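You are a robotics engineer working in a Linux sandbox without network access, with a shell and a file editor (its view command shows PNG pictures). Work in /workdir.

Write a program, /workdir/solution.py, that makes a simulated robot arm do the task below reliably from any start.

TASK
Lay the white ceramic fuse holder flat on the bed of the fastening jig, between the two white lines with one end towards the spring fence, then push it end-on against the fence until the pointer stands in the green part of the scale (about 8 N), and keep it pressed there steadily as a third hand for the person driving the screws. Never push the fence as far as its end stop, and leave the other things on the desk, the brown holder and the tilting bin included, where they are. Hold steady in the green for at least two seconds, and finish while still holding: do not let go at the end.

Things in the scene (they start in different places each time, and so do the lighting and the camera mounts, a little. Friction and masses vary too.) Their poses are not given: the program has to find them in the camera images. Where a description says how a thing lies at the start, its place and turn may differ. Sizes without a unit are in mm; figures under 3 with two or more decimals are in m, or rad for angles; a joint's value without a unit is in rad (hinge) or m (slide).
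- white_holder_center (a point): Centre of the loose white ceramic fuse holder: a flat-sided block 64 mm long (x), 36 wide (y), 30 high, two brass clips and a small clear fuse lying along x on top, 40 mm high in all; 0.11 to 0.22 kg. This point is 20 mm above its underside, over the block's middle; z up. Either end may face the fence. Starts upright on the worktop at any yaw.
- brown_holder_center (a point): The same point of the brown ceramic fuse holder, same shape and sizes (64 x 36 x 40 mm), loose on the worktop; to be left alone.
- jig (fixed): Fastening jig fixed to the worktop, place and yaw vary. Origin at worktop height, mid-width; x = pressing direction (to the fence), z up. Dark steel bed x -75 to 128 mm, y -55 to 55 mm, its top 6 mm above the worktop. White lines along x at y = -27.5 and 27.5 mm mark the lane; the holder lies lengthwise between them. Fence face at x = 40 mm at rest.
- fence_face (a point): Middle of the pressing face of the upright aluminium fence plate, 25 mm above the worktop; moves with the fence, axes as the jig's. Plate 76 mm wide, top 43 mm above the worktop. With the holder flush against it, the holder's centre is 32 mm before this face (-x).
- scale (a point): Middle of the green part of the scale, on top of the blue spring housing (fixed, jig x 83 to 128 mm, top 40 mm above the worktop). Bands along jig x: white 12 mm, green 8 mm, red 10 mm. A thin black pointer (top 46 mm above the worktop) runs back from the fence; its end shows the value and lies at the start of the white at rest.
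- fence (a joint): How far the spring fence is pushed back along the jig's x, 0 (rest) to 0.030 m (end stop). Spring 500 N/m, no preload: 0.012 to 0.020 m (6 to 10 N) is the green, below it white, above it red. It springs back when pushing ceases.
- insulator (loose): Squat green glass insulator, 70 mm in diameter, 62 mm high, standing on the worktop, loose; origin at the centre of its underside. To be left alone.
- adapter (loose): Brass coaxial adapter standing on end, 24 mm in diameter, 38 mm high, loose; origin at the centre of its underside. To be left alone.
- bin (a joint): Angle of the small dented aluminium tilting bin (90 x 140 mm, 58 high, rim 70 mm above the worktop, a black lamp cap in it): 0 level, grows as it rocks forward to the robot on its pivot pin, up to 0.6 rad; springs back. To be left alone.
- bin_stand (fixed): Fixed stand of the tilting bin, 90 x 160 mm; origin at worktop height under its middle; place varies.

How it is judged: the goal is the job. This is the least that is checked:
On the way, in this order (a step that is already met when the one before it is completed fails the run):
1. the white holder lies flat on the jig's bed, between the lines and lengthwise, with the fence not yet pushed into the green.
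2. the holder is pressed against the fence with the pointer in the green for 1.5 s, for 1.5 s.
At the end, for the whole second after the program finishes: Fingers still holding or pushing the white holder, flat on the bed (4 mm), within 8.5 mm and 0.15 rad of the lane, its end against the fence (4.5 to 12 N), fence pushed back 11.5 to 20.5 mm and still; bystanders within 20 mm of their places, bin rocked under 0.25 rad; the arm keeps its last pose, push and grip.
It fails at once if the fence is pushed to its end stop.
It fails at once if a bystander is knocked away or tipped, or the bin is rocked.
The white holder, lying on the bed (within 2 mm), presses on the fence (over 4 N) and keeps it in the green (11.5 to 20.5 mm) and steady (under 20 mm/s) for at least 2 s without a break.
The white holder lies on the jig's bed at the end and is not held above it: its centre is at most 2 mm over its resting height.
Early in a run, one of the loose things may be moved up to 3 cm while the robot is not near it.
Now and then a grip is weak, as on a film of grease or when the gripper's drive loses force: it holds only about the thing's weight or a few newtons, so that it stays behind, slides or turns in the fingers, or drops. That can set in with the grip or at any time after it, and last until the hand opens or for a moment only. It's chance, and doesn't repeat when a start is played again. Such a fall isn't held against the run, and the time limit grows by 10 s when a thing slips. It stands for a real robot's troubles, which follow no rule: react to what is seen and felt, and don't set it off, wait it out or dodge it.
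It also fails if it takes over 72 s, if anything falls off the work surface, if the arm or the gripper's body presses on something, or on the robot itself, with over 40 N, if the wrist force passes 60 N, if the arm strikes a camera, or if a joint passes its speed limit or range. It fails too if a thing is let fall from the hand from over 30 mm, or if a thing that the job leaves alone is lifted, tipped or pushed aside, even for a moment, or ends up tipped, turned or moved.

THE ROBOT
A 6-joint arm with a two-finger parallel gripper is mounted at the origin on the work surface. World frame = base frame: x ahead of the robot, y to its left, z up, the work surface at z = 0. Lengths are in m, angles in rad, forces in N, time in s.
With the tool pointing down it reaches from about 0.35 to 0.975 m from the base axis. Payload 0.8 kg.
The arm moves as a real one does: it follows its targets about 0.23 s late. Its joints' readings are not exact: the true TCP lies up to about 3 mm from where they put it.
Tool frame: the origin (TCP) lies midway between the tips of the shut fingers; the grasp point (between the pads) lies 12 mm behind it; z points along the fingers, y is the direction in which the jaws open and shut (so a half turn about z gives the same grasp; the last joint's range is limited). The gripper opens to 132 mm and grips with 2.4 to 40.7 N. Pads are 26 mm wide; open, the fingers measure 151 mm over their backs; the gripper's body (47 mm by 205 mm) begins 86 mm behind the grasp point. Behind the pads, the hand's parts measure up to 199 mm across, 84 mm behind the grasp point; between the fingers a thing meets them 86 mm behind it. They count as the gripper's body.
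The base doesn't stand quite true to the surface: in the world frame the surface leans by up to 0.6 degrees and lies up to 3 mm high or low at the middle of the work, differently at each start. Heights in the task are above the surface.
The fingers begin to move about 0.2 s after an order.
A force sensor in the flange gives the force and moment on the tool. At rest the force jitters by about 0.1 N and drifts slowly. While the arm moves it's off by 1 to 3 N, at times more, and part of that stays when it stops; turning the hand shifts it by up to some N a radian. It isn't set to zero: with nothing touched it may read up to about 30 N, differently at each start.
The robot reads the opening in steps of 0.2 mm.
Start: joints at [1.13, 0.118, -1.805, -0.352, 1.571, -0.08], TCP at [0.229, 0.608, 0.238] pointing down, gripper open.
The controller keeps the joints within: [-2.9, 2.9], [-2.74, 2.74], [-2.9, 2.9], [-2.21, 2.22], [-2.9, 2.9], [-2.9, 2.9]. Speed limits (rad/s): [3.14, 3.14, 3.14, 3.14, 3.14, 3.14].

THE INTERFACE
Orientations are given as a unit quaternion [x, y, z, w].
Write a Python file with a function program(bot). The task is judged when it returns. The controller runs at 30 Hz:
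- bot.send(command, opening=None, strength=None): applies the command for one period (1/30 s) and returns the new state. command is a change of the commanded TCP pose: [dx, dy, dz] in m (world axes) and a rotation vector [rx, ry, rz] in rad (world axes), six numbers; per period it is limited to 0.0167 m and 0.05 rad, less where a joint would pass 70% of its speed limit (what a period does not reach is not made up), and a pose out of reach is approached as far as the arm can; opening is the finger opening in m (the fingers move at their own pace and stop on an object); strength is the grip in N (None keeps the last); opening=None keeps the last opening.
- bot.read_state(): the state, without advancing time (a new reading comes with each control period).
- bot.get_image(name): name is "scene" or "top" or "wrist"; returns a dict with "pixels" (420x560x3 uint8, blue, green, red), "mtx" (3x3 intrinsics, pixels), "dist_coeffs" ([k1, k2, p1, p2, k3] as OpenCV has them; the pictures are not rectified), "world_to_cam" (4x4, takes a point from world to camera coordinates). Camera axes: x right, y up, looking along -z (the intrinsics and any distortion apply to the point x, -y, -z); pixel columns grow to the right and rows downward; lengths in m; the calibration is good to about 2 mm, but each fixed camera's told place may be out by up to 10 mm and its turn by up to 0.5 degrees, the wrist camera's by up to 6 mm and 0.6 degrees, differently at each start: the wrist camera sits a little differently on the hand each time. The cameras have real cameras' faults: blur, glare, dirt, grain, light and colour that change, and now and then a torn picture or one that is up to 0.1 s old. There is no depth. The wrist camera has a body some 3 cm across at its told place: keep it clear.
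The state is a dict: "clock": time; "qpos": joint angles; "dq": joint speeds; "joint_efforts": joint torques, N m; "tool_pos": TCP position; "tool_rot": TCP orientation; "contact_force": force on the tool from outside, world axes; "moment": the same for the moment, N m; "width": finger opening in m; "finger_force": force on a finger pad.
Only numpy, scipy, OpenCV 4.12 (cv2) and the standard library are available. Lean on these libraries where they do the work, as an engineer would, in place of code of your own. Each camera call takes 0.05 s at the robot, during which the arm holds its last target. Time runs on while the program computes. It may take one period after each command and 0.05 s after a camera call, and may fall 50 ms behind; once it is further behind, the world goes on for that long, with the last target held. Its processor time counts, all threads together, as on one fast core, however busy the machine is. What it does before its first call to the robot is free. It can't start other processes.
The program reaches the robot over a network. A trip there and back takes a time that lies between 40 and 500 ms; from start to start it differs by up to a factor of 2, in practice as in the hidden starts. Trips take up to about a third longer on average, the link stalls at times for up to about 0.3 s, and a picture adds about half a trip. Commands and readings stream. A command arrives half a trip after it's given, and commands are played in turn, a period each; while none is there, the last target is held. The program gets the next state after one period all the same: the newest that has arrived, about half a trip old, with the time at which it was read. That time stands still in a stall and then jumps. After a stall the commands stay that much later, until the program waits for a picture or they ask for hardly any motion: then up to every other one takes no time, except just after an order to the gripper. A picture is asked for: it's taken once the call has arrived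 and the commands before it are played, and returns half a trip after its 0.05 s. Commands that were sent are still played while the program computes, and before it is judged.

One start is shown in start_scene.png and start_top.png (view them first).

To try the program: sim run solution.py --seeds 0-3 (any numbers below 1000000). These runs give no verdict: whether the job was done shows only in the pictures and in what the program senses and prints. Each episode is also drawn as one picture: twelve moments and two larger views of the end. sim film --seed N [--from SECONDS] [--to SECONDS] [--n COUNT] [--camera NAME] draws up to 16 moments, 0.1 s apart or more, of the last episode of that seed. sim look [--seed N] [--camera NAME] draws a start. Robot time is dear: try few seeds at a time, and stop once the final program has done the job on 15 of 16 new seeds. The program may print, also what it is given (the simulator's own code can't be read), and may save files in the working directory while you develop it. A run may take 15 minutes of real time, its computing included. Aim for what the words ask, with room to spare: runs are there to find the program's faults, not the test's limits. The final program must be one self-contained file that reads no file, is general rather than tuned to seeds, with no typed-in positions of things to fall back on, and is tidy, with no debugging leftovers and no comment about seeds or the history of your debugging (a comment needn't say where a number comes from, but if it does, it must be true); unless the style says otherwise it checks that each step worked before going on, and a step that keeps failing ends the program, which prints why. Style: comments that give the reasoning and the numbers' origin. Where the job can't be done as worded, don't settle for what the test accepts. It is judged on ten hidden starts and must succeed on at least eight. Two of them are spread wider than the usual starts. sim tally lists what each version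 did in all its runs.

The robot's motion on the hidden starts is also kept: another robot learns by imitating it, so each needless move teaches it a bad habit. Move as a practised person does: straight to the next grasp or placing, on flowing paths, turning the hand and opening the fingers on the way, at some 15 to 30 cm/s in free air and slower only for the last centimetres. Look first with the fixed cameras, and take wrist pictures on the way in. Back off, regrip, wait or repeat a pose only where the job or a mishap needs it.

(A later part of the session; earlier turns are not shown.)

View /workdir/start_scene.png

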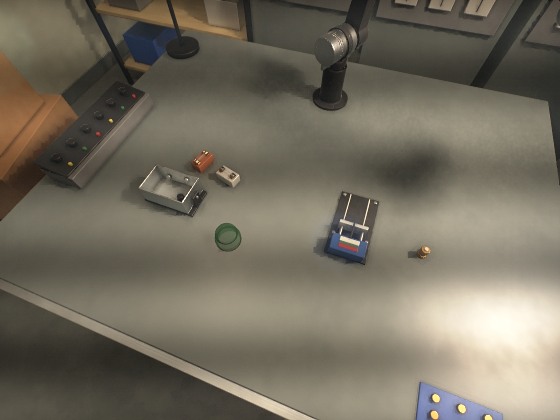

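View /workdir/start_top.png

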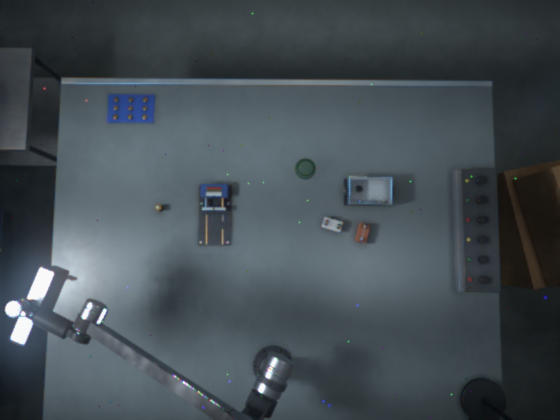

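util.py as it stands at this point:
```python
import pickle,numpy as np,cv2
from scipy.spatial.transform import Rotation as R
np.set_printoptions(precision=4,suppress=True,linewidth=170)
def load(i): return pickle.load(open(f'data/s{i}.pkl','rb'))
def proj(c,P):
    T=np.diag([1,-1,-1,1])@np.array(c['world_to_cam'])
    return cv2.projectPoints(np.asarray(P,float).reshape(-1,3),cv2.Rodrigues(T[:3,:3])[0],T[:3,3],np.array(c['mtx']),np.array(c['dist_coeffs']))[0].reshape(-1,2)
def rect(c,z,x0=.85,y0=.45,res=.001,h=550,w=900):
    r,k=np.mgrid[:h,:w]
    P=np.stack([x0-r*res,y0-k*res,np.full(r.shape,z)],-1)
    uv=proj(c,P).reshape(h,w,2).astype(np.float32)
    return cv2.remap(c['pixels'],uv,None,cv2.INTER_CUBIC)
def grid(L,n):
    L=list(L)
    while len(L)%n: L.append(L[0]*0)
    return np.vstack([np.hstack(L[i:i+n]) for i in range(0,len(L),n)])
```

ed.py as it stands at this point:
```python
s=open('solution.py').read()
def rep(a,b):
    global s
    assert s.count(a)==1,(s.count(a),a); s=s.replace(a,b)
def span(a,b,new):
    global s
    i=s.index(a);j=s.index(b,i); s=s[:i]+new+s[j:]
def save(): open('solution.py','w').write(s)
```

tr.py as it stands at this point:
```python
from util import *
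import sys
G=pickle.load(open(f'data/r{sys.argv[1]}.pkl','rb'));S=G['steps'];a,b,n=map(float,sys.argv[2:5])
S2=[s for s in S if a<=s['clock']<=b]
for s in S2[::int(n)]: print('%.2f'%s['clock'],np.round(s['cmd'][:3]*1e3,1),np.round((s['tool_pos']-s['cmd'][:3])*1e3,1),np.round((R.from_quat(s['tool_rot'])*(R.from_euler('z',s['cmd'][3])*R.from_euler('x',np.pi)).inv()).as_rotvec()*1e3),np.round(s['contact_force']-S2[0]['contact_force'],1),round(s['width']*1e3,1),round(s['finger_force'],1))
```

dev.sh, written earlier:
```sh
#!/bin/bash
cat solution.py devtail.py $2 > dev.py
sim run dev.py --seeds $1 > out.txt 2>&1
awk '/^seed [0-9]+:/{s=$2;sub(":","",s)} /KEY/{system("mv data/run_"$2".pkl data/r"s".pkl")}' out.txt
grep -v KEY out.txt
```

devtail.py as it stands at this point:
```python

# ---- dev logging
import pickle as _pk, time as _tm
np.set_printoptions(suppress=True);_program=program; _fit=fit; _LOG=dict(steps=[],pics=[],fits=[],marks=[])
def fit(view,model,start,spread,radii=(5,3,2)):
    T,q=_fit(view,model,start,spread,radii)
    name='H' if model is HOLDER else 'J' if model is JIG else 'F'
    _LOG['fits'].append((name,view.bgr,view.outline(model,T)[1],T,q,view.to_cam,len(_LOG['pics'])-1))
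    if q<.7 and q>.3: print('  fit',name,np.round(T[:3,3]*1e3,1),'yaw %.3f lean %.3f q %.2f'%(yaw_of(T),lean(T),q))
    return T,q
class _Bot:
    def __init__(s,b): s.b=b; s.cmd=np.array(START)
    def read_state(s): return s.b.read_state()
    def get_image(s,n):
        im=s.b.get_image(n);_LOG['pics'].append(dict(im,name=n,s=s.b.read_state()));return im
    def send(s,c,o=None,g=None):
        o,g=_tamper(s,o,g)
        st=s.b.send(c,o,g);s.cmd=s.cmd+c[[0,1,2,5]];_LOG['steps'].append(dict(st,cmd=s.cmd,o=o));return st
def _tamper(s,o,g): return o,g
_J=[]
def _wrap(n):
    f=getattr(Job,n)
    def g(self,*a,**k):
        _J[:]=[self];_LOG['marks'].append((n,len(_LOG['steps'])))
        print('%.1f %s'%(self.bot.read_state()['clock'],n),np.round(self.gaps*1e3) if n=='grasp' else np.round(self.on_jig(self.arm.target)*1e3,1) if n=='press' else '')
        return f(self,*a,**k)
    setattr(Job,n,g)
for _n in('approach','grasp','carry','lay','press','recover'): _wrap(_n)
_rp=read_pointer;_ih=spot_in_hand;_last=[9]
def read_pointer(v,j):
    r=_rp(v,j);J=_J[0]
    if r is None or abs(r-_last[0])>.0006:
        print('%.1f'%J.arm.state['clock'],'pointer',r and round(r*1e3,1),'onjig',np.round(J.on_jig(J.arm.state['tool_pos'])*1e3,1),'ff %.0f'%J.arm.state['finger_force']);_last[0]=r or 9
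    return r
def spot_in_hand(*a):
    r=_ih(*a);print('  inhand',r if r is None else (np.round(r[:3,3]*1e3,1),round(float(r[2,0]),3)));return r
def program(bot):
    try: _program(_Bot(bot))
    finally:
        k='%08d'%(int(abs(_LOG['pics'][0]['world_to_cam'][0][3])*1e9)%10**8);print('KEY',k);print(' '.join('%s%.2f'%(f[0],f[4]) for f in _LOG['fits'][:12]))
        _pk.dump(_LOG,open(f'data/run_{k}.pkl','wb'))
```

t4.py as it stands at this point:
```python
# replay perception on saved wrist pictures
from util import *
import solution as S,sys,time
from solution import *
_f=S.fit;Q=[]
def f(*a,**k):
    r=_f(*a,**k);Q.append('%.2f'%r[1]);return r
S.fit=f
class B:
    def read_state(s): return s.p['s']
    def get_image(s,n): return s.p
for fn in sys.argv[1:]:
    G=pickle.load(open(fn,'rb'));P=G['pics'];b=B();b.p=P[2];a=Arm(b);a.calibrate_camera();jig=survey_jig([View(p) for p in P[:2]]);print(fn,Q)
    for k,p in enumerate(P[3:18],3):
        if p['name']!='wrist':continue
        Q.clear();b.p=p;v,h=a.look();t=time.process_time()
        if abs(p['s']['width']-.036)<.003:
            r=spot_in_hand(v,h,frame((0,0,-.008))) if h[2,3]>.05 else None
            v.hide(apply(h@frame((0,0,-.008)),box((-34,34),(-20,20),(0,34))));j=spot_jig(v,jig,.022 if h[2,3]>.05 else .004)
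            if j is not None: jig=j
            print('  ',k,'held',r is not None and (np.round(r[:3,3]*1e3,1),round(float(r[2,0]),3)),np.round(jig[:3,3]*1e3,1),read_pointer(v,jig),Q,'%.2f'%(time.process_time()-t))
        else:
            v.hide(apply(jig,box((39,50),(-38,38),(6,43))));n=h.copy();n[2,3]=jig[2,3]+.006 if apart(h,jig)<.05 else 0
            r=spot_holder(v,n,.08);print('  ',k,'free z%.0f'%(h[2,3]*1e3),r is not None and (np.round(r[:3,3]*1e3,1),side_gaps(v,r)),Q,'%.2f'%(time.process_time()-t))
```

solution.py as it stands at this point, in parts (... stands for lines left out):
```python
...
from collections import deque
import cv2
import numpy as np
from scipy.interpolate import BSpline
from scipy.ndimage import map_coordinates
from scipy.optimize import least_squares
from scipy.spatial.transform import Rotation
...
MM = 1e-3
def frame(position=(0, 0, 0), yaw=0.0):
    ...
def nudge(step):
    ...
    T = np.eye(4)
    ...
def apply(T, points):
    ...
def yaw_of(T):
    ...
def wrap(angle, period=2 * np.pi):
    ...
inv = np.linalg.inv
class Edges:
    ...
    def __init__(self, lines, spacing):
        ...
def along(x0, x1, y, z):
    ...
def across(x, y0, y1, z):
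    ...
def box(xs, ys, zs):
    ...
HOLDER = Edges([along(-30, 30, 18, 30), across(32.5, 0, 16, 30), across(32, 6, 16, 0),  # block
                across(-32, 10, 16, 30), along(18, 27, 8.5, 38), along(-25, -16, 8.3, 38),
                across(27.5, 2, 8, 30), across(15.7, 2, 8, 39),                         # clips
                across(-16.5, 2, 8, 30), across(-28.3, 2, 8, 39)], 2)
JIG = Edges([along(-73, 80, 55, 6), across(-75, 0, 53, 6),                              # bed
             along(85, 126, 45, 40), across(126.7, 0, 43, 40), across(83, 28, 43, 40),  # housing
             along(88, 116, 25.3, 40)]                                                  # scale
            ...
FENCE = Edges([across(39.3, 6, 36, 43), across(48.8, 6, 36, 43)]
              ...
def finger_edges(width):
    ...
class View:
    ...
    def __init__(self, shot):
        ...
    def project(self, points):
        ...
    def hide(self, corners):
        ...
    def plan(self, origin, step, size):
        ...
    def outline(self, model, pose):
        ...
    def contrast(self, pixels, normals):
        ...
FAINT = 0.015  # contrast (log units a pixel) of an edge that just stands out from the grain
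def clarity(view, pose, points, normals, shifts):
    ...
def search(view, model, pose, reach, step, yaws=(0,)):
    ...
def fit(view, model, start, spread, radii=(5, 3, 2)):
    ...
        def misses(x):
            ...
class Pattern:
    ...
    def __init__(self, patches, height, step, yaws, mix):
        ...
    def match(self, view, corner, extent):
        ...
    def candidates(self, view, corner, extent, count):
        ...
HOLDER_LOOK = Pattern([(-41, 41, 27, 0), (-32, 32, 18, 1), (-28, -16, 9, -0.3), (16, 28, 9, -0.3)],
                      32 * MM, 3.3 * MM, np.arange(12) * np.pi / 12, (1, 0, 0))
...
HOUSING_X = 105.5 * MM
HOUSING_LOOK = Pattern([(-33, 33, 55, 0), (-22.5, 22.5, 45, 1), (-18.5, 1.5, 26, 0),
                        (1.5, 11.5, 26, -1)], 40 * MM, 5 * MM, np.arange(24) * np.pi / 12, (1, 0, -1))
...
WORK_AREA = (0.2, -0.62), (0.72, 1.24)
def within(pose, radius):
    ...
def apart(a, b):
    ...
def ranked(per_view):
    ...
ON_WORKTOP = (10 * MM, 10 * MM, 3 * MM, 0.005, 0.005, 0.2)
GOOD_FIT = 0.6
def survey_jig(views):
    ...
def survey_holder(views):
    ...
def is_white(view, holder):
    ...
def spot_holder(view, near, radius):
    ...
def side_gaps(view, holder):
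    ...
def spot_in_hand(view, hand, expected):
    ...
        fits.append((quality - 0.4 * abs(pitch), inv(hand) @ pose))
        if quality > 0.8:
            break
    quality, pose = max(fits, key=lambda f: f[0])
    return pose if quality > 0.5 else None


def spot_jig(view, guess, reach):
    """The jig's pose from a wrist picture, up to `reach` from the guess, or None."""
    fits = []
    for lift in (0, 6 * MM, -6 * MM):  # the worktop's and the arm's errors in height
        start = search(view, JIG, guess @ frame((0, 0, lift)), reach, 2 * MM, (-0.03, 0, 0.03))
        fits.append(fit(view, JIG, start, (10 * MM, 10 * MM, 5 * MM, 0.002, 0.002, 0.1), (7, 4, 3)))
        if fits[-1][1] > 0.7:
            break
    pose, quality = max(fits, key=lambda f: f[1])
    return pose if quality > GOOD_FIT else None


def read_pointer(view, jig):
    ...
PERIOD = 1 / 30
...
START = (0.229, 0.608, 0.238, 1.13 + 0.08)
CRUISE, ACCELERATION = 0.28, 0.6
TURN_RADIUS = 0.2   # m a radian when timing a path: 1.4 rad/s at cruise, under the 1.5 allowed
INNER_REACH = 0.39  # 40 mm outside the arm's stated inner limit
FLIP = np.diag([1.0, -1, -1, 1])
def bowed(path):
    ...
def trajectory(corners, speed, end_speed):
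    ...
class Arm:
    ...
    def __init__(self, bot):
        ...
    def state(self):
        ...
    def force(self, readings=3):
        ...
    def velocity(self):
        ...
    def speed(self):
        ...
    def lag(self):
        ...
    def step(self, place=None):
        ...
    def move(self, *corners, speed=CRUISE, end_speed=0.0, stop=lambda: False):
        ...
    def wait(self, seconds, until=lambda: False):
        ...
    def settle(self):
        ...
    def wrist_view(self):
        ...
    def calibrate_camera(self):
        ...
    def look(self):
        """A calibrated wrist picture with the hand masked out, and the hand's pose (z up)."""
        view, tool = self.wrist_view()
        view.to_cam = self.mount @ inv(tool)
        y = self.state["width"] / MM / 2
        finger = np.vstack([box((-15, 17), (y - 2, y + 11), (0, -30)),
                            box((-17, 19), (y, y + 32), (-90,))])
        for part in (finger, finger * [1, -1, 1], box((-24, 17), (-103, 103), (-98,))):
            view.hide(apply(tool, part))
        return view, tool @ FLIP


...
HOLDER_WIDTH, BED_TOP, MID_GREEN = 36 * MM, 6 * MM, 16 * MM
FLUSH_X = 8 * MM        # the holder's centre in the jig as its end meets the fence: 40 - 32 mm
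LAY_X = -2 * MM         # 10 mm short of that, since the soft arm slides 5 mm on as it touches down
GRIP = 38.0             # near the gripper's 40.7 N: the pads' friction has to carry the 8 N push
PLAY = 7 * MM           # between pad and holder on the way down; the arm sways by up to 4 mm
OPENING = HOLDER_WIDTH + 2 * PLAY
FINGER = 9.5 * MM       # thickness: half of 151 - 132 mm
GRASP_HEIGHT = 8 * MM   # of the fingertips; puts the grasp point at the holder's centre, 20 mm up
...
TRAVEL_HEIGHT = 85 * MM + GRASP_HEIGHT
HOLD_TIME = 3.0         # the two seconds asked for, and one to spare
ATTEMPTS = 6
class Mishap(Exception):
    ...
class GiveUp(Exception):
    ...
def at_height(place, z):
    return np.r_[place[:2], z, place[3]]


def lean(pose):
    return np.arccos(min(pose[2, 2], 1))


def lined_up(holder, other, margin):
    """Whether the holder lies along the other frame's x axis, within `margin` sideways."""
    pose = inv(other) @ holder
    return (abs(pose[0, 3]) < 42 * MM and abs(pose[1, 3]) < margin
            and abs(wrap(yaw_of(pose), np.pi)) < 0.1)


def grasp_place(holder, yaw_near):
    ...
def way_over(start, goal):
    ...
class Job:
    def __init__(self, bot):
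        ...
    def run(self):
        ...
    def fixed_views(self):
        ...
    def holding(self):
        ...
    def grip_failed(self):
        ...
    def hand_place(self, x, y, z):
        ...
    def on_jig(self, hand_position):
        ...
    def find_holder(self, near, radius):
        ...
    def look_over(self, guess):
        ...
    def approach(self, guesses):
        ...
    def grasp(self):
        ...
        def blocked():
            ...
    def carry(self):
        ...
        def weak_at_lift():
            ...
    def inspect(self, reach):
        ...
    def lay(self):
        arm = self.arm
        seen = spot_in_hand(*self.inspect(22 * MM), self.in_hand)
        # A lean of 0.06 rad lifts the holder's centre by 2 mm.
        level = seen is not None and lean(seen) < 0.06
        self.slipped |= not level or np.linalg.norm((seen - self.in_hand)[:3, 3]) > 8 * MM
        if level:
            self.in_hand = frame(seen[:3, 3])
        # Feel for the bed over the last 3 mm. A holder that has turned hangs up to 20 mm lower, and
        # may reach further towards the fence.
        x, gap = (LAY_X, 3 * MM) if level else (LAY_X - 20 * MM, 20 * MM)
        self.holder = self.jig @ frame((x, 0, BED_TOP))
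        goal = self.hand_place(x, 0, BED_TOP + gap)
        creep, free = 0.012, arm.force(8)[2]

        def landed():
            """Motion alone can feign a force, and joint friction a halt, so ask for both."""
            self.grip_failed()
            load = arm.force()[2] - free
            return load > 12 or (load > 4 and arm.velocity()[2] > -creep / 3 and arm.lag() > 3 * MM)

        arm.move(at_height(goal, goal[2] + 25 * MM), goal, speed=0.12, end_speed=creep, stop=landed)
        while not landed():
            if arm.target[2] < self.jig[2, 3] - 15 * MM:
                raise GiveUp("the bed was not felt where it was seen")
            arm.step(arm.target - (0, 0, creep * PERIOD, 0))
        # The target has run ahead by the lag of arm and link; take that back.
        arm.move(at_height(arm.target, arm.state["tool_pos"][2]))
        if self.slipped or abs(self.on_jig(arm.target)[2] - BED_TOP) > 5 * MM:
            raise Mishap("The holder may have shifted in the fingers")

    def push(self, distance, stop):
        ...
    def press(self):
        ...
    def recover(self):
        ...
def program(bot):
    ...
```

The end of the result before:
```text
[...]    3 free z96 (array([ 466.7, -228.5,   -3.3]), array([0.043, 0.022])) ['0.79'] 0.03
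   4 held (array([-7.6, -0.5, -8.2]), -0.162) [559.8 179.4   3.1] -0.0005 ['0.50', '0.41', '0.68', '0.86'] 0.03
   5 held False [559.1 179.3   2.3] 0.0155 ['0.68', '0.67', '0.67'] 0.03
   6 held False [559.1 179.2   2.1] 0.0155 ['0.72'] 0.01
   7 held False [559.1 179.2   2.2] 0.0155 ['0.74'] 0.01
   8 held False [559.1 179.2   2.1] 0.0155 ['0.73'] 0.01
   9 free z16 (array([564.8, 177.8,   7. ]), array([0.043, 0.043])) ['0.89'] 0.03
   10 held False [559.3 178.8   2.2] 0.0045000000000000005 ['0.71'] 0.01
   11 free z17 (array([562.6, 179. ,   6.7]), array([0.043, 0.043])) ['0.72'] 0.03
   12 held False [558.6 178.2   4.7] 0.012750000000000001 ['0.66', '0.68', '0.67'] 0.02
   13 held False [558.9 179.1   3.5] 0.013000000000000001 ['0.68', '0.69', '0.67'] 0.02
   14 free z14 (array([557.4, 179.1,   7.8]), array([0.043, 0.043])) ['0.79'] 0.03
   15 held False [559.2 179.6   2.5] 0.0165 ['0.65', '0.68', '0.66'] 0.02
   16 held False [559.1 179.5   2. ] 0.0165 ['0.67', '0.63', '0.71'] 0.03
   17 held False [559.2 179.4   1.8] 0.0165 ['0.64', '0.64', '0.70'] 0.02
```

```bash
cd /workdir; cat > t5.py <<'E'
from util import *
from solution import *
class B:
    def read_state(s): return s.p['s']
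    def get_image(s,n): return s.p
L=[];W=[]
for s,k in enumerate((4,4,4,5,4,4)):
    G=pickle.load(open(f'data/v1/r{s}.pkl','rb'));P=G['pics'];b=B();b.p=P[2];a=Arm(b);a.calibrate_camera();b.p=P[k];v,h=a.look()
    g=search(v,HOLDER,h@frame((0,0,-.008)),(.02,0),.0005);T,q=fit(v,HOLDER,g,(3 * MM, MM, 3 * MM, 0.005, 0.04, 0.01), (6, 3));print((inv(h)@T)[:3,3],q)
    im=cv2.resize(v.bgr,None,fx=3,fy=3,interpolation=2)
    for u in v.outline(HOLDER,T)[1]: cv2.circle(im,tuple((u*3+1.5).astype(int)),1,(0,0,255))
    for u in v.project(apply(h@FLIP,finger_edges(.036).points)): cv2.circle(im,tuple((u*3+1.5).astype(int)),1,(0,255,0))
    L.append(im[570:1140,600:880]);w=np.clip((v.log[...,2]-v.log[...,0])*300+60,0,255).astype(np.uint8);W.append(cv2.cvtColor(cv2.resize(w,None,fx=3,fy=3),8)[570:1140,600:880])
cv2.imwrite('pics/a.png',grid(L+W,6))
E
python3 t5.py
```

View /workdir/pics/a.png

```text
[-0.0036 -0.     -0.0117] 0.4125
[-0.0011  0.0002 -0.009 ] 0.6097560975609756
[-0.003   0.0007 -0.0083] 0.6455696202531646
[-0.0014  0.0002 -0.0081] 0.691358024691358
[-0.0007 -0.0007 -0.0035] 0.6463414634146342
[ 0.0007 -0.0006 -0.0038] 0.5
```

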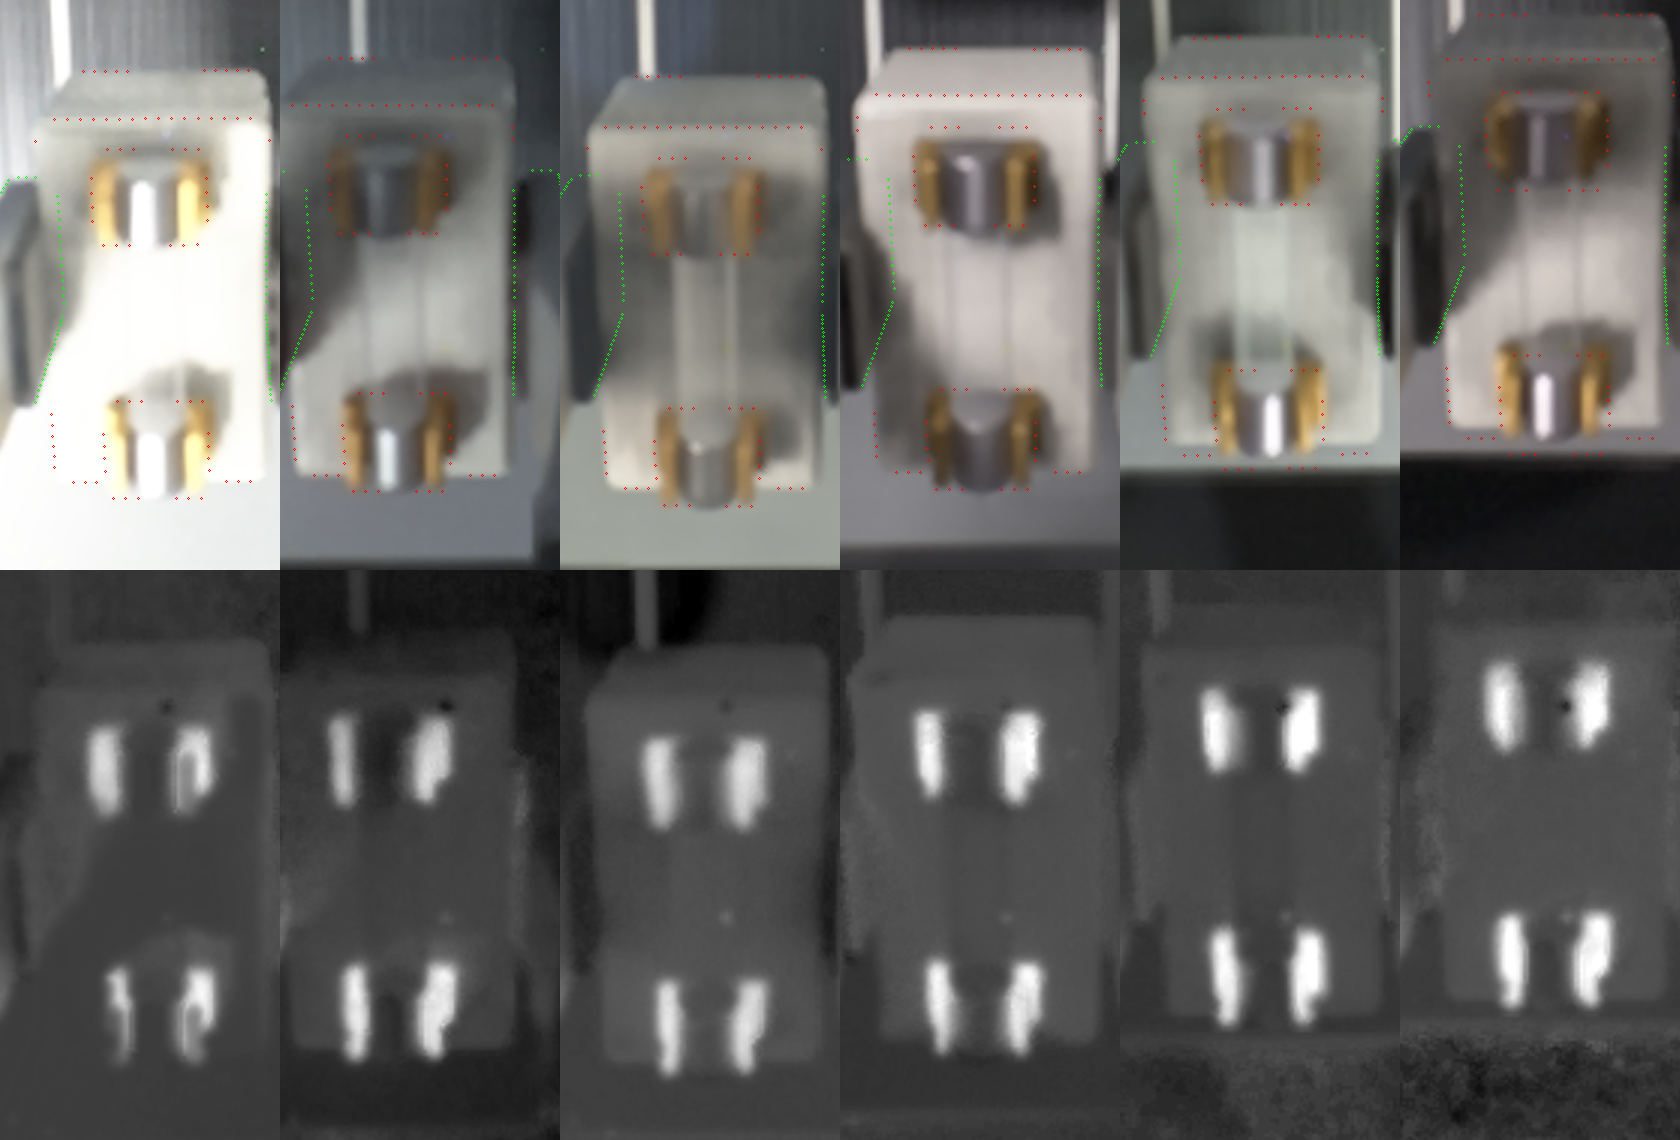

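```bash
cd /workdir; python3 - <<'E'
from ed import *
span("def spot_in_hand","def spot_jig",'''def clip_shifts(view, holder):
    """How far along the holder its two clips appear from where this pose puts them, or None.
    Between the fingers the block's edges are lost in shadows, but the brass keeps its hue."""
    plan = view.plan(holder @ frame((-44 * MM, -9 * MM, 35 * MM)), MM / 4, (353, 73))
    brass = np.percentile(plan[..., 2] - plan[..., 0], 85, axis=0)
    lift = np.percentile(brass, 85) - np.median(brass)
    is_clip = brass > np.median(brass) + lift / 2
    x = np.linspace(-44, 44, len(brass))
    clips = [x[is_clip & (x * side > 0)] - 22 * side for side in (-1, 1)]
    if lift < 0.06 or min(map(len, clips)) < 16:
        return None
    return np.array([np.median(clip) for clip in clips]) * MM


''')
span("        seen = spot_in_hand(","        # Feel for the bed",'''        view, hand = self.inspect(22 * MM)
        shifts = clip_shifts(view, hand @ self.in_hand)
        # The camera looks 27 degrees aslant, so a pitch of 0.1 rad changes the clips' spacing 2 mm.
        level = shifts is not None and np.ptp(shifts) < 2.5 * MM and abs(shifts.mean()) < 8 * MM
        if level:
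            self.in_hand[0, 3] += shifts.mean()
        self.slipped |= not level
''')
span("def lean(","def lined_up","")
rep('''        finger = np.vstack([box((-15, 17), (y - 2, y + 11), (0, -30)),''','''        tip = min(tool[2, 3] / MM - 40, 0)  # what is lower than the holder's top cannot cover it
        finger = np.vstack([box((-15, 17), (y - 2, y + 11), (tip, -30)),''')
save()
s=open('devtail.py').read()
s=s.replace('spot_in_hand','clip_shifts').replace("(np.round(r[:3,3]*1e3,1),round(float(r[2,0]),3))","np.round(r*1e3,1)").replace(" lean %.3f","").replace("lean(T),","")
open('devtail.py','w').write(s)
s=open('t4.py').read()
s=s.replace('spot_in_hand(v,h,','clip_shifts(v,h@').replace("(np.round(r[:3,3]*1e3,1),round(float(r[2,0]),3))","np.round(r*1e3,1)")
open('t4.py','w').write(s)
E
python3 t4.py data/v1/r?.pkl | grep -E "held \[|free z1?[0-9] "; ./dev.sh 2-4
```

```text
   4 held [ 2.4 -1.9] [551.3  73.5   5.2] -0.00025 ['0.90'] 0.02
   5 held [ 2.6 -1.9] [551.1  73.6   5.4] -0.00025 ['0.91'] 0.02
   6 held [ 2.6 -1.9] [551.   73.4   5.4] -0.00025 ['0.91'] 0.02
   4 held [ 0.  -1.9] [526.9  88.4   2. ] 0.0 ['0.85'] 0.02
   4 held [-2.8 -4.4] [505.3 216.1   3.9] -0.00025 ['0.81'] 0.02
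   5 held [-2.9 -4.4] [505.  215.6   3.6] -0.00025 ['0.73'] 0.02
   6 free z15 False ['0.54', '0.14', '0.03'] 0.04
   14 free z15 False ['0.53', '0.25', '0.02'] 0.04
   17 free z14 (array([504.8, 216.1,  13.5]), array([0.043, 0.043])) ['0.66'] 0.03
   5 held [-0.8 -2.9] [411.3 199.2  -0.4] -0.00025 ['0.87'] 0.02
   6 held [-0.8 -2.9] [411.4 199.1  -0. ] -0.00025 ['0.87'] 0.02
   7 free z4 (array([418.4, 202.6,   6.7]), array([0.043, 0.043])) ['0.68'] 0.03
   10 free z9 (array([419.1, 205.2,   5.7]), array([0.043, 0.043])) ['0.87'] 0.03
   4 held [-1.2 -2.6] [561.7  76.2   4.4] -0.0005 ['0.99'] 0.01
   7 free z19 (array([566.7,  75.2,   8.7]), array([0.043, 0.043])) ['0.71'] 0.03
   9 free z14 (array([569.4,  79.1,  10.9]), array([0.043, 0.043])) ['0.81'] 0.03
   4 held [ 0.  -1.2] [559.8 179.4   3.1] -0.0005 ['0.86'] 0.01
   9 free z16 (array([564.8, 177.8,   7. ]), array([0.043, 0.043])) ['0.89'] 0.03
   11 free z17 (array([567.5, 178.1,   7. ]), array([0.043, 0.043])) ['0.75'] 0.03
   14 free z14 (array([557.4, 179.1,   7.9]), array([0.043, 0.043])) ['0.78'] 0.03
seed 2: ran (19.85 s, 0.66 s of it while the program computed)
  peaks (forces smoothed over 0.04 s; joint_speed as a share of its limit): {'wrist_N': 14.58, 'joint_speed': 0.33}
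  printed:
    1.2 approach 
    5.3 grasp [43. 43.]
    7.0 carry 
    10.1 lay 
      inhand [-2.3 -3.1]
    12.2 press [-2.   0.   2.4]
    14.1 pointer 12.5 onjig [16.4  2.6  2.3] ff 38
    15.1 pointer 14.2 onjig [18.   2.7  2.4] ff 38
    Holding in the green, the fence pushed back 14.2 mm.
    J0.80 J0.88 F1.00 F1.00 H0.87 J0.80 J0.92 J0.88 J0.89 J0.88 J0.89 J0.89
seed 3: ran (21.12 s, 0.67 s of it while the program computed)
  peaks (forces smoothed over 0.04 s; joint_speed as a share of its limit): {'wrist_N': 19.61, 'joint_speed': 0.2}
  printed:
    1.1 approach 
    6.0 grasp [43. 43.]
    7.7 carry 
    11.2 lay 
      inhand [-1.  -2.9]
    13.2 press [-2.  -0.   4.4]
    15.4 pointer 13.5 onjig [19.3  1.8  3.5] ff 38
    16.3 pointer 15.8 onjig [21.5  1.7  3.6] ff 38
    Holding in the green, the fence pushed back 15.8 mm.
    J0.83 J0.84 F1.00 F1.00 H0.76 J0.88 J0.91 J0.82 J0.89 J0.85 J0.88 J0.88
seed 4: ran (19.48 s, 0.64 s of it while the program computed)
  peaks (forces smoothed over 0.04 s; joint_speed as a share of its limit): {'wrist_N': 14.59, 'joint_speed': 0.33}
  printed:
    1.1 approach 
    5.8 grasp [43. 43.]
    7.5 carry 
    10.4 lay 
      inhand [-1.9 -2.8]
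    12.6 press [-2.  0.  3.]
    14.6 pointer 16.2 onjig [21.1  1.2  2.8] ff 38
    Holding in the green, the fence pushed back 16.5 mm.
    J0.85 J0.80 F0.78 F0.93 H0.76 J0.95 J0.93 J0.94 J0.95 J0.95 J0.94 J0.93
seed 2 drawn, picture: /workdir/pics/film_28_2.png
seed 3 drawn, picture: /workdir/pics/film_28_3.png
seed 4 drawn, picture: /workdir/pics/film_28_4.png
3 run
```

View /workdir/pics/film_28_3.png

```bash
cd /workdir; python3 tr.py 3 10.4 17 3; echo; python3 tr.py 2 5.2 8 3
```

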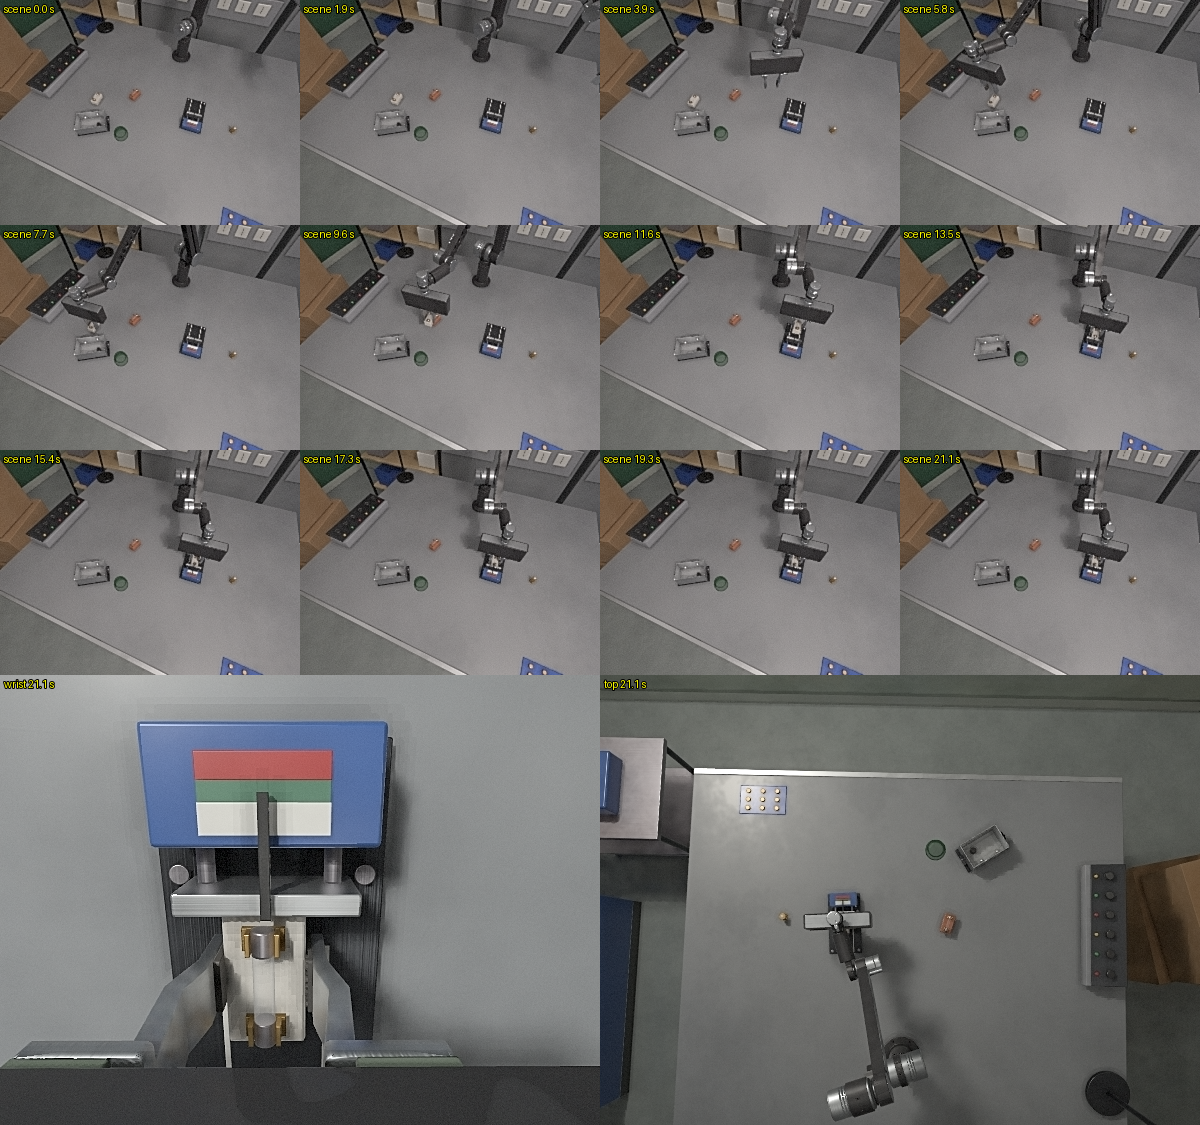

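```text
10.42 [411.8 174.9  74.5] [ 32.7 -90.7  17.3] [ 2. -4. -2.] [0. 0. 0.] 35.9 38.0
10.52 [408.2 186.7  70.9] [ 28.2 -76.   18.7] [ 3. -5. -1.] [0.7 1.8 1.5] 35.9 38.0
10.61 [406.4 192.3  68.8] [ 22.9 -58.5  19.5] [ 5. -8.  0.] [1.3 0.  0.7] 35.9 38.0
10.72 [405.8 194.2  68. ] [ 16.7 -37.   17.8] [  6. -11.   2.] [2.6 1.6 0.4] 35.9 38.0
10.80 [405.8 194.2  68. ] [ 11.4 -22.8  14.4] [  7. -10.   3.] [0.6 2.3 1.4] 35.9 38.0
10.91 [405.8 194.2  68. ] [ 7.2 -9.8 11. ] [  7. -10.   4.] [1.4 1.4 2. ] 35.9 38.0
11.01 [405.8 194.2  68. ] [ 4.1 -3.9  7.1] [ 5. -7.  3.] [2.3 2.1 1.3] 35.9 38.0
11.08 [405.8 194.2  68. ] [ 2.4 -2.1  4.4] [ 2. -4.  2.] [1.8 2.1 0.6] 35.9 38.0
11.22 [405.8 194.2  68. ] [ 1.5 -0.6  2.3] [ 1. -2.  0.] [1.5 1.4 1.7] 35.9 38.0
11.50 [406.1 194.4  66.8] [ 0.5 -0.4  1.9] [-0. -0.  0.] [1.4 1.7 1.2] 35.9 38.0
11.61 [407.2 195.6  60.2] [-0.7 -1.6  8.3] [-0.  0.  3.] [1.5 1.6 1.5] 35.9 38.0
11.71 [408.8 197.2  49. ] [-2.1 -3.  19.1] [-0. -1.  7.] [1.1 2.1 1.9] 35.9 38.0
11.80 [410.  198.5  37.4] [-2.5 -3.6 28.7] [ 0. -2.  9.] [0.7 1.7 1.5] 35.9 38.0
11.91 [410.7 199.3  25.7] [-2.2 -3.2 33.7] [ 0. -1.  8.] [2.5 1.2 2. ] 35.9 38.0
11.99 [410.9 199.5  17.7] [-1.7 -2.5 33.9] [-0. -0.  6.] [1.8 2.2 1. ] 35.9 38.0
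12.11 [410.9 199.5  15.2] [-0.5 -1.2 24.3] [-0.  0.  3.] [1.7 1.6 2.5] 35.9 38.0
12.19 [410.9 199.5  14. ] [-0.2 -0.7 16.9] [-1.  2.  2.] [1.4 1.1 2.3] 35.9 38.0
12.30 [410.9 199.5  12.8] [-0.2 -0.5  9.7] [-1.  2.  1.] [0.8 1.7 2.1] 35.9 38.0
12.41 [410.9 199.5  11.6] [ 0.5 -0.   6.8] [-0.  0.  0.] [1.8 1.1 2. ] 35.9 38.0
12.50 [410.9 199.5  10.4] [0.7 0.1 5.8] [-0. -0.  0.] [1.6 1.5 1.9] 35.9 38.0
12.61 [410.9 199.5   9.2] [0.7 0.2 5. ] [-0. -0.  0.] [1.5 2.  1.3] 35.9 38.0
12.71 [410.9 199.5   8. ] [0.7 0.2 4.8] [-0. -1.  0.] [1.4 1.9 1.5] 35.9 38.0
12.81 [410.9 199.5   6.8] [0.7 0.2 4.6] [-0. -0.  0.] [1.3 1.8 2.1] 35.9 38.0
12.89 [410.9 199.5   5.6] [1.4 0.5 5.4] [ 1. -3.  1.] [1.8 1.5 2.1] 35.9 38.0
12.99 [410.9 199.5   4.4] [2.6 1.3 6.6] [ 4. -6.  4.] [0.3 1.4 7.2] 35.9 38.0
13.11 [410.9 199.5   6.9] [4.1 1.9 4.3] [  5. -10.   3.] [-0.9  0.7 11.5] 35.9 38.0
13.20 [410.9 199.5  10.8] [5.3 2.3 0.4] [  6. -14.   3.] [-1.4  1.  14.2] 35.9 38.0
13.31 [411.7 198.8  11. ] [4.9 3.1 0.2] [  7. -15.   3.] [-1.2  1.2 14.4] 35.9 38.0
13.41 [413.1 198.2  11. ] [3.4 3.6 0.3] [  7. -14.   3.] [2.7 1.9 8.5] 35.9 38.0
13.51 [414.5 198.2  11. ] [0.8 2.8 0.1] [  4. -10.  -9.] [2.9 2.3 7.7] 35.9 38.0
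13.61 [416.4 198.5  11. ] [-2.   1.8 -0. ] [ 4. -5. -7.] [2.6 2.2 7.2] 35.9 38.0
13.71 [418.8 199.   11. ] [-4.9  1.2 -0. ] [ 4. -3. -3.] [2.9 2.1 8. ] 35.9 38.0
13.81 [421.3 199.3  11. ] [-7.4  0.8 -0.1] [ 4. -1. -1.] [1.5 2.  9.9] 35.9 38.0
13.91 [423.7 199.6  11. ] [-9.7  0.5 -0. ] [2. 0. 1.] [0.4 1.6 9.6] 35.9 38.0
13.99 [426.1 199.8  11. ] [-11.6   0.3   0. ] [ 0.  1. 12.] [-0.5  1.1  9.3] 35.9 38.0
14.10 [428.6 200.   11. ] [-12.    0.5   0. ] [ 1.  1. 13.] [-1.1  1.7  8.7] 35.9 38.0
14.20 [431.1 200.   11. ] [-11.6   0.9   0.1] [2. 2. 9.] [-1.2  1.6  8. ] 35.9 38.0
14.30 [433.5 199.9  11. ] [-11.6   1.5   0.1] [ 3.  2. -2.] [-2.3  1.2 10.5] 35.9 38.0
14.39 [436.  199.9  11. ] [-12.    1.7   0.1] [ 3.  2. -2.] [-4.3  0.3 12.4] 35.9 38.0
14.51 [437.  199.8  11. ] [-10.4   2.    0.1] [ 3.  3. -2.] [-6.   0.8 13.9] 35.9 38.0
14.61 [437.  199.7  11. ] [-8.3  2.3  0.1] [ 3.  3. -2.] [-7.4 -0.1 15.9] 35.9 38.0
14.71 [437.  199.7  11. ] [-6.5  2.5  0.2] [ 4.  3. -2.] [-8.8  0.2 16.6] 35.9 38.0
14.81 [437.  199.6  11. ] [-5.5  2.6  0.2] [ 4.  3. -2.] [-9.1 -0.4 17.7] 35.9 38.0
14.91 [437.  199.6  11. ] [-5.   2.7  0.2] [ 4.  3. -2.] [-9.4 -0.1 17.8] 35.9 38.0
14.93 [437.  199.6  11. ] [-4.9  2.7  0.2] [ 4.  3. -2.] [-9.5 -0.3 18. ] 35.9 38.0
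15.43 [437.9 199.4  11. ] [-5.6  2.9  0.2] [ 4.  4. -3.] [-9.4  0.1 18. ] 35.9 38.0
15.53 [439.5 199.2  11. ] [-7.2  3.   0.2] [ 4.  4. -3.] [-9.6 -0.3 17.8] 35.9 38.0
15.63 [439.5 199.1  11. ] [-7.1  3.1  0.2] [ 4.  3. -2.] [-9.8 -0.1 19.2] 35.9 38.0
15.72 [439.5 199.1  11. ] [-6.3  3.3  0.2] [ 5.  4. -2.] [-9.5 -0.2 18.2] 35.9 38.0
15.82 [439.5 199.   11. ] [-5.6  3.3  0.2] [ 5.  4. -2.] [-9.5 -0.3 18.8] 35.9 38.0
15.93 [439.5 199.   11. ] [-5.3  3.4  0.2] [ 5.  4. -2.] [-10.3   0.   19.5] 35.9 38.0
16.03 [439.5 199.   11. ] [-5.2  3.4  0.2] [ 5.  4. -2.] [-10.3   0.1  19.2] 35.9 38.0
16.35 [439.5 199.   11. ] [-5.1  3.4  0.2] [ 5.  4. -2.] [-9.9  0.3 19.3] 35.9 38.0
16.45 [439.5 199.   11. ] [-5.1  3.4  0.2] [ 5.  4. -2.] [-10.1   0.1  19.5] 35.9 38.0
16.55 [439.5 199.   11. ] [-5.1  3.4  0.2] [ 5.  4. -2.] [-10.1   0.   19.5] 35.9 38.0
16.65 [439.5 199.   11. ] [-5.1  3.4  0.2] [ 5.  4. -2.] [-10.2   0.1  19.5] 35.9 38.0
16.75 [439.5 199.   11. ] [-5.1  3.4  0.2] [ 5.  4. -2.] [-10.1   0.   19.4] 35.9 38.0

5.33 [ 411.3 -176.1   92.6] [0.6 1.1 0.8] [ 2. -1.  3.] [0. 0. 0.] 49.9 0.0
5.43 [ 412.2 -176.1   89.5] [-0.3  0.8  3.9] [ 1. -0. 20.] [-0.1  0.4  0.5] 49.9 0.0
5.53 [ 414.1 -175.9   82. ] [-2.   0.5 11.3] [ 1. -1. 58.] [-0.8  0.1  0.3] 49.9 0.0
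5.63 [ 416.2 -175.7   72.4] [-3.3 -0.3 19.6] [-0. -1. 88.] [-0.5  0.1  0.7] 49.9 0.0
5.72 [ 417.8 -175.5   61.3] [-3.3 -1.2 27.4] [-1. -3. 99.] [ 0.6 -0.5  1.4] 49.9 0.0
5.83 [ 418.1 -175.5   49.8] [-1.1 -2.3 33.2] [-2. -4. 71.] [0.1 0.3 0.9] 49.9 0.0
5.93 [ 418.1 -175.5   36.8] [ 2.2 -3.6 39.5] [-4. -8. 40.] [-0.9 -1.6 -0.2] 49.9 0.0
6.03 [ 418.1 -175.5   23.9] [ 5.  -4.6 44.8] [ -5. -11.  20.] [0.  0.1 1.5] 49.9 0.0
6.13 [ 418.1 -175.5   11.8] [ 5.7 -4.7 44.4] [ -4. -10.   7.] [-0.3 -0.6  0.3] 49.9 0.0
6.23 [ 418.1 -175.5    4.9] [ 6.2 -4.9 39. ] [ -4. -11.   1.] [-0.  -0.6  0.5] 49.9 0.0
6.33 [ 418.1 -175.5    3.5] [ 6.4 -5.  28.9] [ -4. -10.  -2.] [ 0.  -0.   0.2] 49.9 0.0
6.43 [ 418.1 -175.5    3.5] [ 6.  -4.8 17.2] [-3. -9. -3.] [ 0.3 -0.4 -0. ] 49.9 0.0
6.53 [ 418.1 -175.5    3.5] [ 5.1 -4.4 10.2] [-4. -8. -3.] [ 1.6 -1.1  0.3] 49.9 0.0
6.63 [ 418.1 -175.5    3.5] [ 3.2 -2.5  5.3] [-2. -4. -2.] [-0.8 -0.7 -0.1] 49.9 0.0
6.73 [ 418.1 -175.5    3.5] [ 2.4 -1.5  3.2] [-1. -3. -1.] [ 0.6 -0.4  0. ] 49.9 0.0
6.83 [ 418.1 -175.5    3.5] [ 1.7 -0.8  2. ] [-1. -2. -1.] [ 0.6 -0.5  0.7] 49.9 0.0
6.93 [ 418.1 -175.5    3.5] [ 1.2 -0.2  1.3] [-0. -1. -0.] [ 0.4 -0.6  0.8] 41.6 0.0
7.03 [ 418.1 -175.5    4.5] [1.2 0.1 0.1] [-0. -2.  1.] [-0.3 -0.2  1.2] 35.9 38.0
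7.13 [ 418.1 -175.5    8.9] [ 1.2  0.1 -4.2] [-0. -2.  1.] [-0.6 -0.5  2.2] 35.9 38.0
7.23 [ 418.1 -175.5   19.7] [  1.2   0.1 -15.1] [-0. -2.  1.] [-0.3 -0.6  2.2] 35.9 38.0
7.33 [ 418.1 -175.5   36.6] [  0.4   0.6 -31.9] [ 3.  2. -3.] [ 0.8 -0.3 -0.9] 35.9 38.0
7.43 [ 418.1 -175.5   57.6] [ -4.1   2.2 -50.9] [ 6. 14. -4.] [-0.4 -0.9 -2.8] 35.9 38.0
7.53 [ 418.1 -175.5   73.8] [ -3.8   2.3 -57.3] [ 6. 11. -3.] [ 1.7 -0.3 -1.1] 35.9 38.0
7.63 [ 418.4 -173.9   84.2] [ -8.2   2.8 -55.1] [10. 20. -0.] [-0.1 -0.5 -3.3] 35.9 38.0
7.73 [ 420.4 -164.5   90.7] [ -9.4  -6.5 -45.2] [ 9. 18. 17.] [-0.6 -0.5 -3.1] 35.9 38.0
7.83 [ 423.9 -148.    93. ] [-11.6 -23.2 -33.2] [ 7. 15. 47.] [-1.1 -1.6 -1.1] 35.9 38.0
7.93 [ 428.6 -125.7   93. ] [-17.2 -43.6 -21.9] [ 0. 20. 76.] [-1.  -1.5 -2. ] 35.9 38.0
```

```bash
cd /workdir; cat > sway.py <<'E'
from util import *
import sys
for fn in sys.argv[1:]:
    G=pickle.load(open(fn,'rb'));S=G['steps'];M=G['marks']
    for (n,i),(n2,j) in zip(M,M[1:]):
        if n!='grasp' or S[i]['cmd'][2]<.08: continue
        g=S[j-1]['cmd'];r=np.hypot(*g[:2]);u=g[:2]/r;B=np.array([u,[-u[1],u[0]]])
        def at(SS,hs):
            P=np.array([s['tool_pos'] for s in SS])-g[:3]
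            return np.round(np.array([B@P[np.argmin(abs(P[:,2]-h*1e-3)),:2] for h in hs]).T*1e3,1)
        d=at(S[i:j],(40,25,12,0));up=at(S[j:j+40],(5,15,25,35))
        print(fn[5:],'r%.2f'%r,'from',np.round(B@(S[i]['cmd'][:2]-g[:2])*1e3),'down',d[0],d[1],*(('up',up[0],up[1]) if n2=='carry' else ()))
E
python3 sway.py data/v1/r?.pkl data/r[234].pkl; python3 -c "
from util import *
G=pickle.load(open('data/r2.pkl','rb'))
for s in [s for s in G['steps'] if 4.5<s['clock']<8][::3]: print('%.2f'%s['clock'],s['qpos'],s['joint_efforts'][1:4])"
```

```text
v1/r0.pkl r0.60 from [-25.  13.] down [0.9 3.8 4.4 0.9] [-5.4 -4.3 -4.8  0.1] up [-5.6 -4.7 -6.1 -7.2] [1.1 1.1 1.4 1.5]
v1/r1.pkl r0.70 from [-32.   1.] down [-0.7  2.1  3.7  0.8] [0.  0.1 0.  0.4] up [-6.2 -5.1 -5.  -5.6] [0.8 0.7 0.6 0.8]
v1/r2.pkl r0.45 from [-13. -12.] down [8.2 7.9 7.4 1.2] [1.4 3.4 1.6 1.6] up [-5.2 -4.6 -8.8 -9.3] [-0.1  0.3  0.5  0.9]
v1/r2.pkl r0.55 from [-8. 16.] down [6.6 6.3 5.  0.7] [-0.9 -1.4 -1.1 -0.3]
v1/r2.pkl r0.55 from [-12.  12.] down [0.2 3.6 2.8 0.5] [1.2 0.3 0.2 0.4]
v1/r2.pkl r0.55 from [-5.  7.] down [0.5 0.4 0.2 1. ] [ 1.5  1.1  1.  -0.4]
v1/r2.pkl r0.55 from [-9.  6.] down [1.7 1.6 1.4 0.8] [ 1.5  1.2  1.  -0.4]
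v1/r3.pkl r0.67 from [-28.  -7.] down [-0.1  2.7  4.2  1.1] [1.2 3.1 5.2 1. ] up [-4.9 -4.3 -4.7 -5.4] [-0.4 -0.1 -0.2 -0.7]
v1/r3.pkl r0.66 from [-6. -5.] down [ 0.2  0.3 -0.2  0.8] [-0.1  0.3  0.6  0.2] up [-4.8 -4.2 -5.4 -6.5] [1.1 0.7 1.1 1.2]
v1/r3.pkl r0.46 from [-17.   4.] down [6.3 7.9 7.4 1. ] [ 1.8  1.6  1.2 -0.4]
v1/r3.pkl r0.47 from [-20. -61.] down [7.2 6.9 6.1 1. ] [-1.2 -1.  -1.  -0.5] up [-4.6 -5.  -8.5 -8.3] [0.4 0.4 0.9 0.9]
v1/r3.pkl r0.46 from [-12.   3.] down [0.8 1.4 1.  0.8] [ 2.2  2.1  2.1 -0.5]
v1/r4.pkl r0.54 from [-35. -13.] down [1.1 5.1 5.7 0.9] [-0.9 -0.8 -0.7  0.5] up [-5.3 -4.6 -6.5 -8. ] [1.5 1.  0.8 0.9]
v1/r4.pkl r0.57 from [-17.   5.] down [2.5 5.8 4.8 1. ] [ 1.   0.4  0.2 -0.4]
v1/r5.pkl r0.52 from [22.  9.] down [3.7 2.5 1.8 0.7] [ 0.4  0.2  0.2 -0.3] up [-5.1 -4.4 -6.6 -8.7] [0.7 1.4 2.  2.3]
r2.pkl r0.45 from [-6. -3.] down [7.6 7.6 7.2 1.1] [-2.1 -2.1 -2.   0.6] up [-5.  -4.4 -8.9 -9.1] [0.5 0.6 1.1 1.3]
r3.pkl r0.67 from [-19.  -1.] down [0.3 3.4 3.8 0.9] [ 4.4 -0.4 -0.2  0.5] up [-5.9 -5.2 -5.  -5.7] [1.5 1.6 0.9 1. ]
r4.pkl r0.54 from [-27.  -5.] down [1.4 4.9 4.7 0.9] [-0.3 -0.3 -0.2  0.6] up [-5.2 -4.4 -6.4 -7.9] [1.3 0.8 0.6 0.9]
4.53 [-0.4126 -0.2664 -2.4911 -0.6533  1.5713 -0.9837] [-1.2956 13.2845 -2.5871]
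4.63 [-0.4654 -0.2318 -2.4774 -0.6736  1.5705 -1.0082] [-2.0097 13.2392 -2.6391]
4.72 [-0.4898 -0.2106 -2.4681 -0.686   1.5639 -1.0198] [-2.148  13.1987 -2.6304]
4.83 [-0.5088 -0.1881 -2.4568 -0.6979  1.5687 -1.0323] [-2.6462 12.9895 -2.5977]
4.92 [-0.516  -0.1775 -2.451  -0.7032  1.5639 -1.0377] [-2.5998 12.9022 -2.5794]
5.03 [-0.5183 -0.1709 -2.4478 -0.7059  1.573  -1.0407] [-2.5574 13.0525 -2.6693]
5.36 [-0.5189 -0.165  -2.4447 -0.7085  1.5728 -1.0433] [-2.4279 13.0758 -2.63  ]
5.46 [-0.5189 -0.1647 -2.4445 -0.7087  1.572  -1.0434] [-2.3561 13.041  -2.6067]
5.56 [-0.5189 -0.1631 -2.4444 -0.7109  1.5715 -1.0413] [-2.0277 12.7956 -2.6134]
5.67 [-0.5187 -0.1549 -2.4442 -0.7205  1.5712 -1.0254] [-1.9284 11.624  -2.6056]
5.77 [-0.5181 -0.1387 -2.4442 -0.738   1.5713 -0.9979] [-2.3704  9.6633 -2.6289]
5.86 [-0.5177 -0.1191 -2.444  -0.7599  1.5714 -0.9683] [-2.416   7.8075 -2.6154]
5.97 [-0.5165 -0.0901 -2.444  -0.7927  1.5717 -0.9357] [-2.8345  5.5031 -2.6442]
6.06 [-0.5158 -0.0623 -2.4468 -0.826   1.5721 -0.9181] [-2.8846  5.096  -2.5322]
6.16 [-0.5154 -0.0283 -2.453  -0.865   1.5722 -0.9078] [-3.3984  5.292  -2.6529]
6.27 [-0.5152  0.0114 -2.4591 -0.9112  1.5721 -0.9027] [-3.8248  4.8606 -2.5988]
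6.37 [-0.5152  0.0476 -2.4642 -0.9511  1.5721 -0.9006] [-4.6339  4.8983 -2.6948]
6.47 [-0.5152  0.0756 -2.4678 -0.9821  1.5722 -0.8997] [-5.1206  4.5238 -2.6973]
6.57 [-0.5145  0.0918 -2.4726 -1.0007  1.5712 -0.8992] [-4.9548  4.4752 -2.6976]
6.66 [-0.5134  0.0992 -2.4768 -1.0094  1.5717 -0.899 ] [-4.8736  4.4565 -2.7024]
6.77 [-0.5123  0.103  -2.4793 -1.0147  1.5713 -0.8989] [-4.6301  4.2182 -2.6232]
6.86 [-0.5116  0.1044 -2.4809 -1.0165  1.5712 -0.8988] [-4.6359  4.2515 -2.6326]
6.96 [-0.5111  0.1051 -2.4817 -1.0174  1.5713 -0.8988] [-4.563   4.1923 -2.5973]
7.07 [-0.5108  0.1053 -2.482  -1.0182  1.5716 -0.8991] [-4.2291  4.0738 -2.5912]
7.16 [-0.5107  0.1053 -2.4821 -1.0184  1.5715 -0.899 ] [-4.5351  3.9419 -2.4796]
7.26 [-0.5107  0.1053 -2.4821 -1.0184  1.5715 -0.899 ] [-11.8397   4.0161  -1.1316]
7.37 [-0.5111  0.0988 -2.4831 -1.0041  1.5709 -0.8956] [-15.3721   4.9678  -1.3117]
7.47 [-0.5114  0.0764 -2.4847 -0.9744  1.5694 -0.8958] [-16.7903   7.9385  -1.7328]
7.57 [-0.5113  0.0369 -2.4829 -0.9346  1.5697 -0.8957] [-14.331   11.4331  -1.3553]
7.67 [-0.5111 -0.0102 -2.4809 -0.8767  1.5699 -0.8957] [-14.2236  13.7146  -1.6342]
7.77 [-0.5101 -0.0558 -2.4699 -0.8256  1.57   -0.8957] [-12.1852  12.3329  -1.3631]
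7.87 [-0.5072 -0.0925 -2.461  -0.7812  1.5668 -0.8901] [-11.8247  12.8182  -1.3906]
7.96 [-0.498  -0.1181 -2.4571 -0.7508  1.5549 -0.8691] [-11.9135  13.3197  -1.4306]
```

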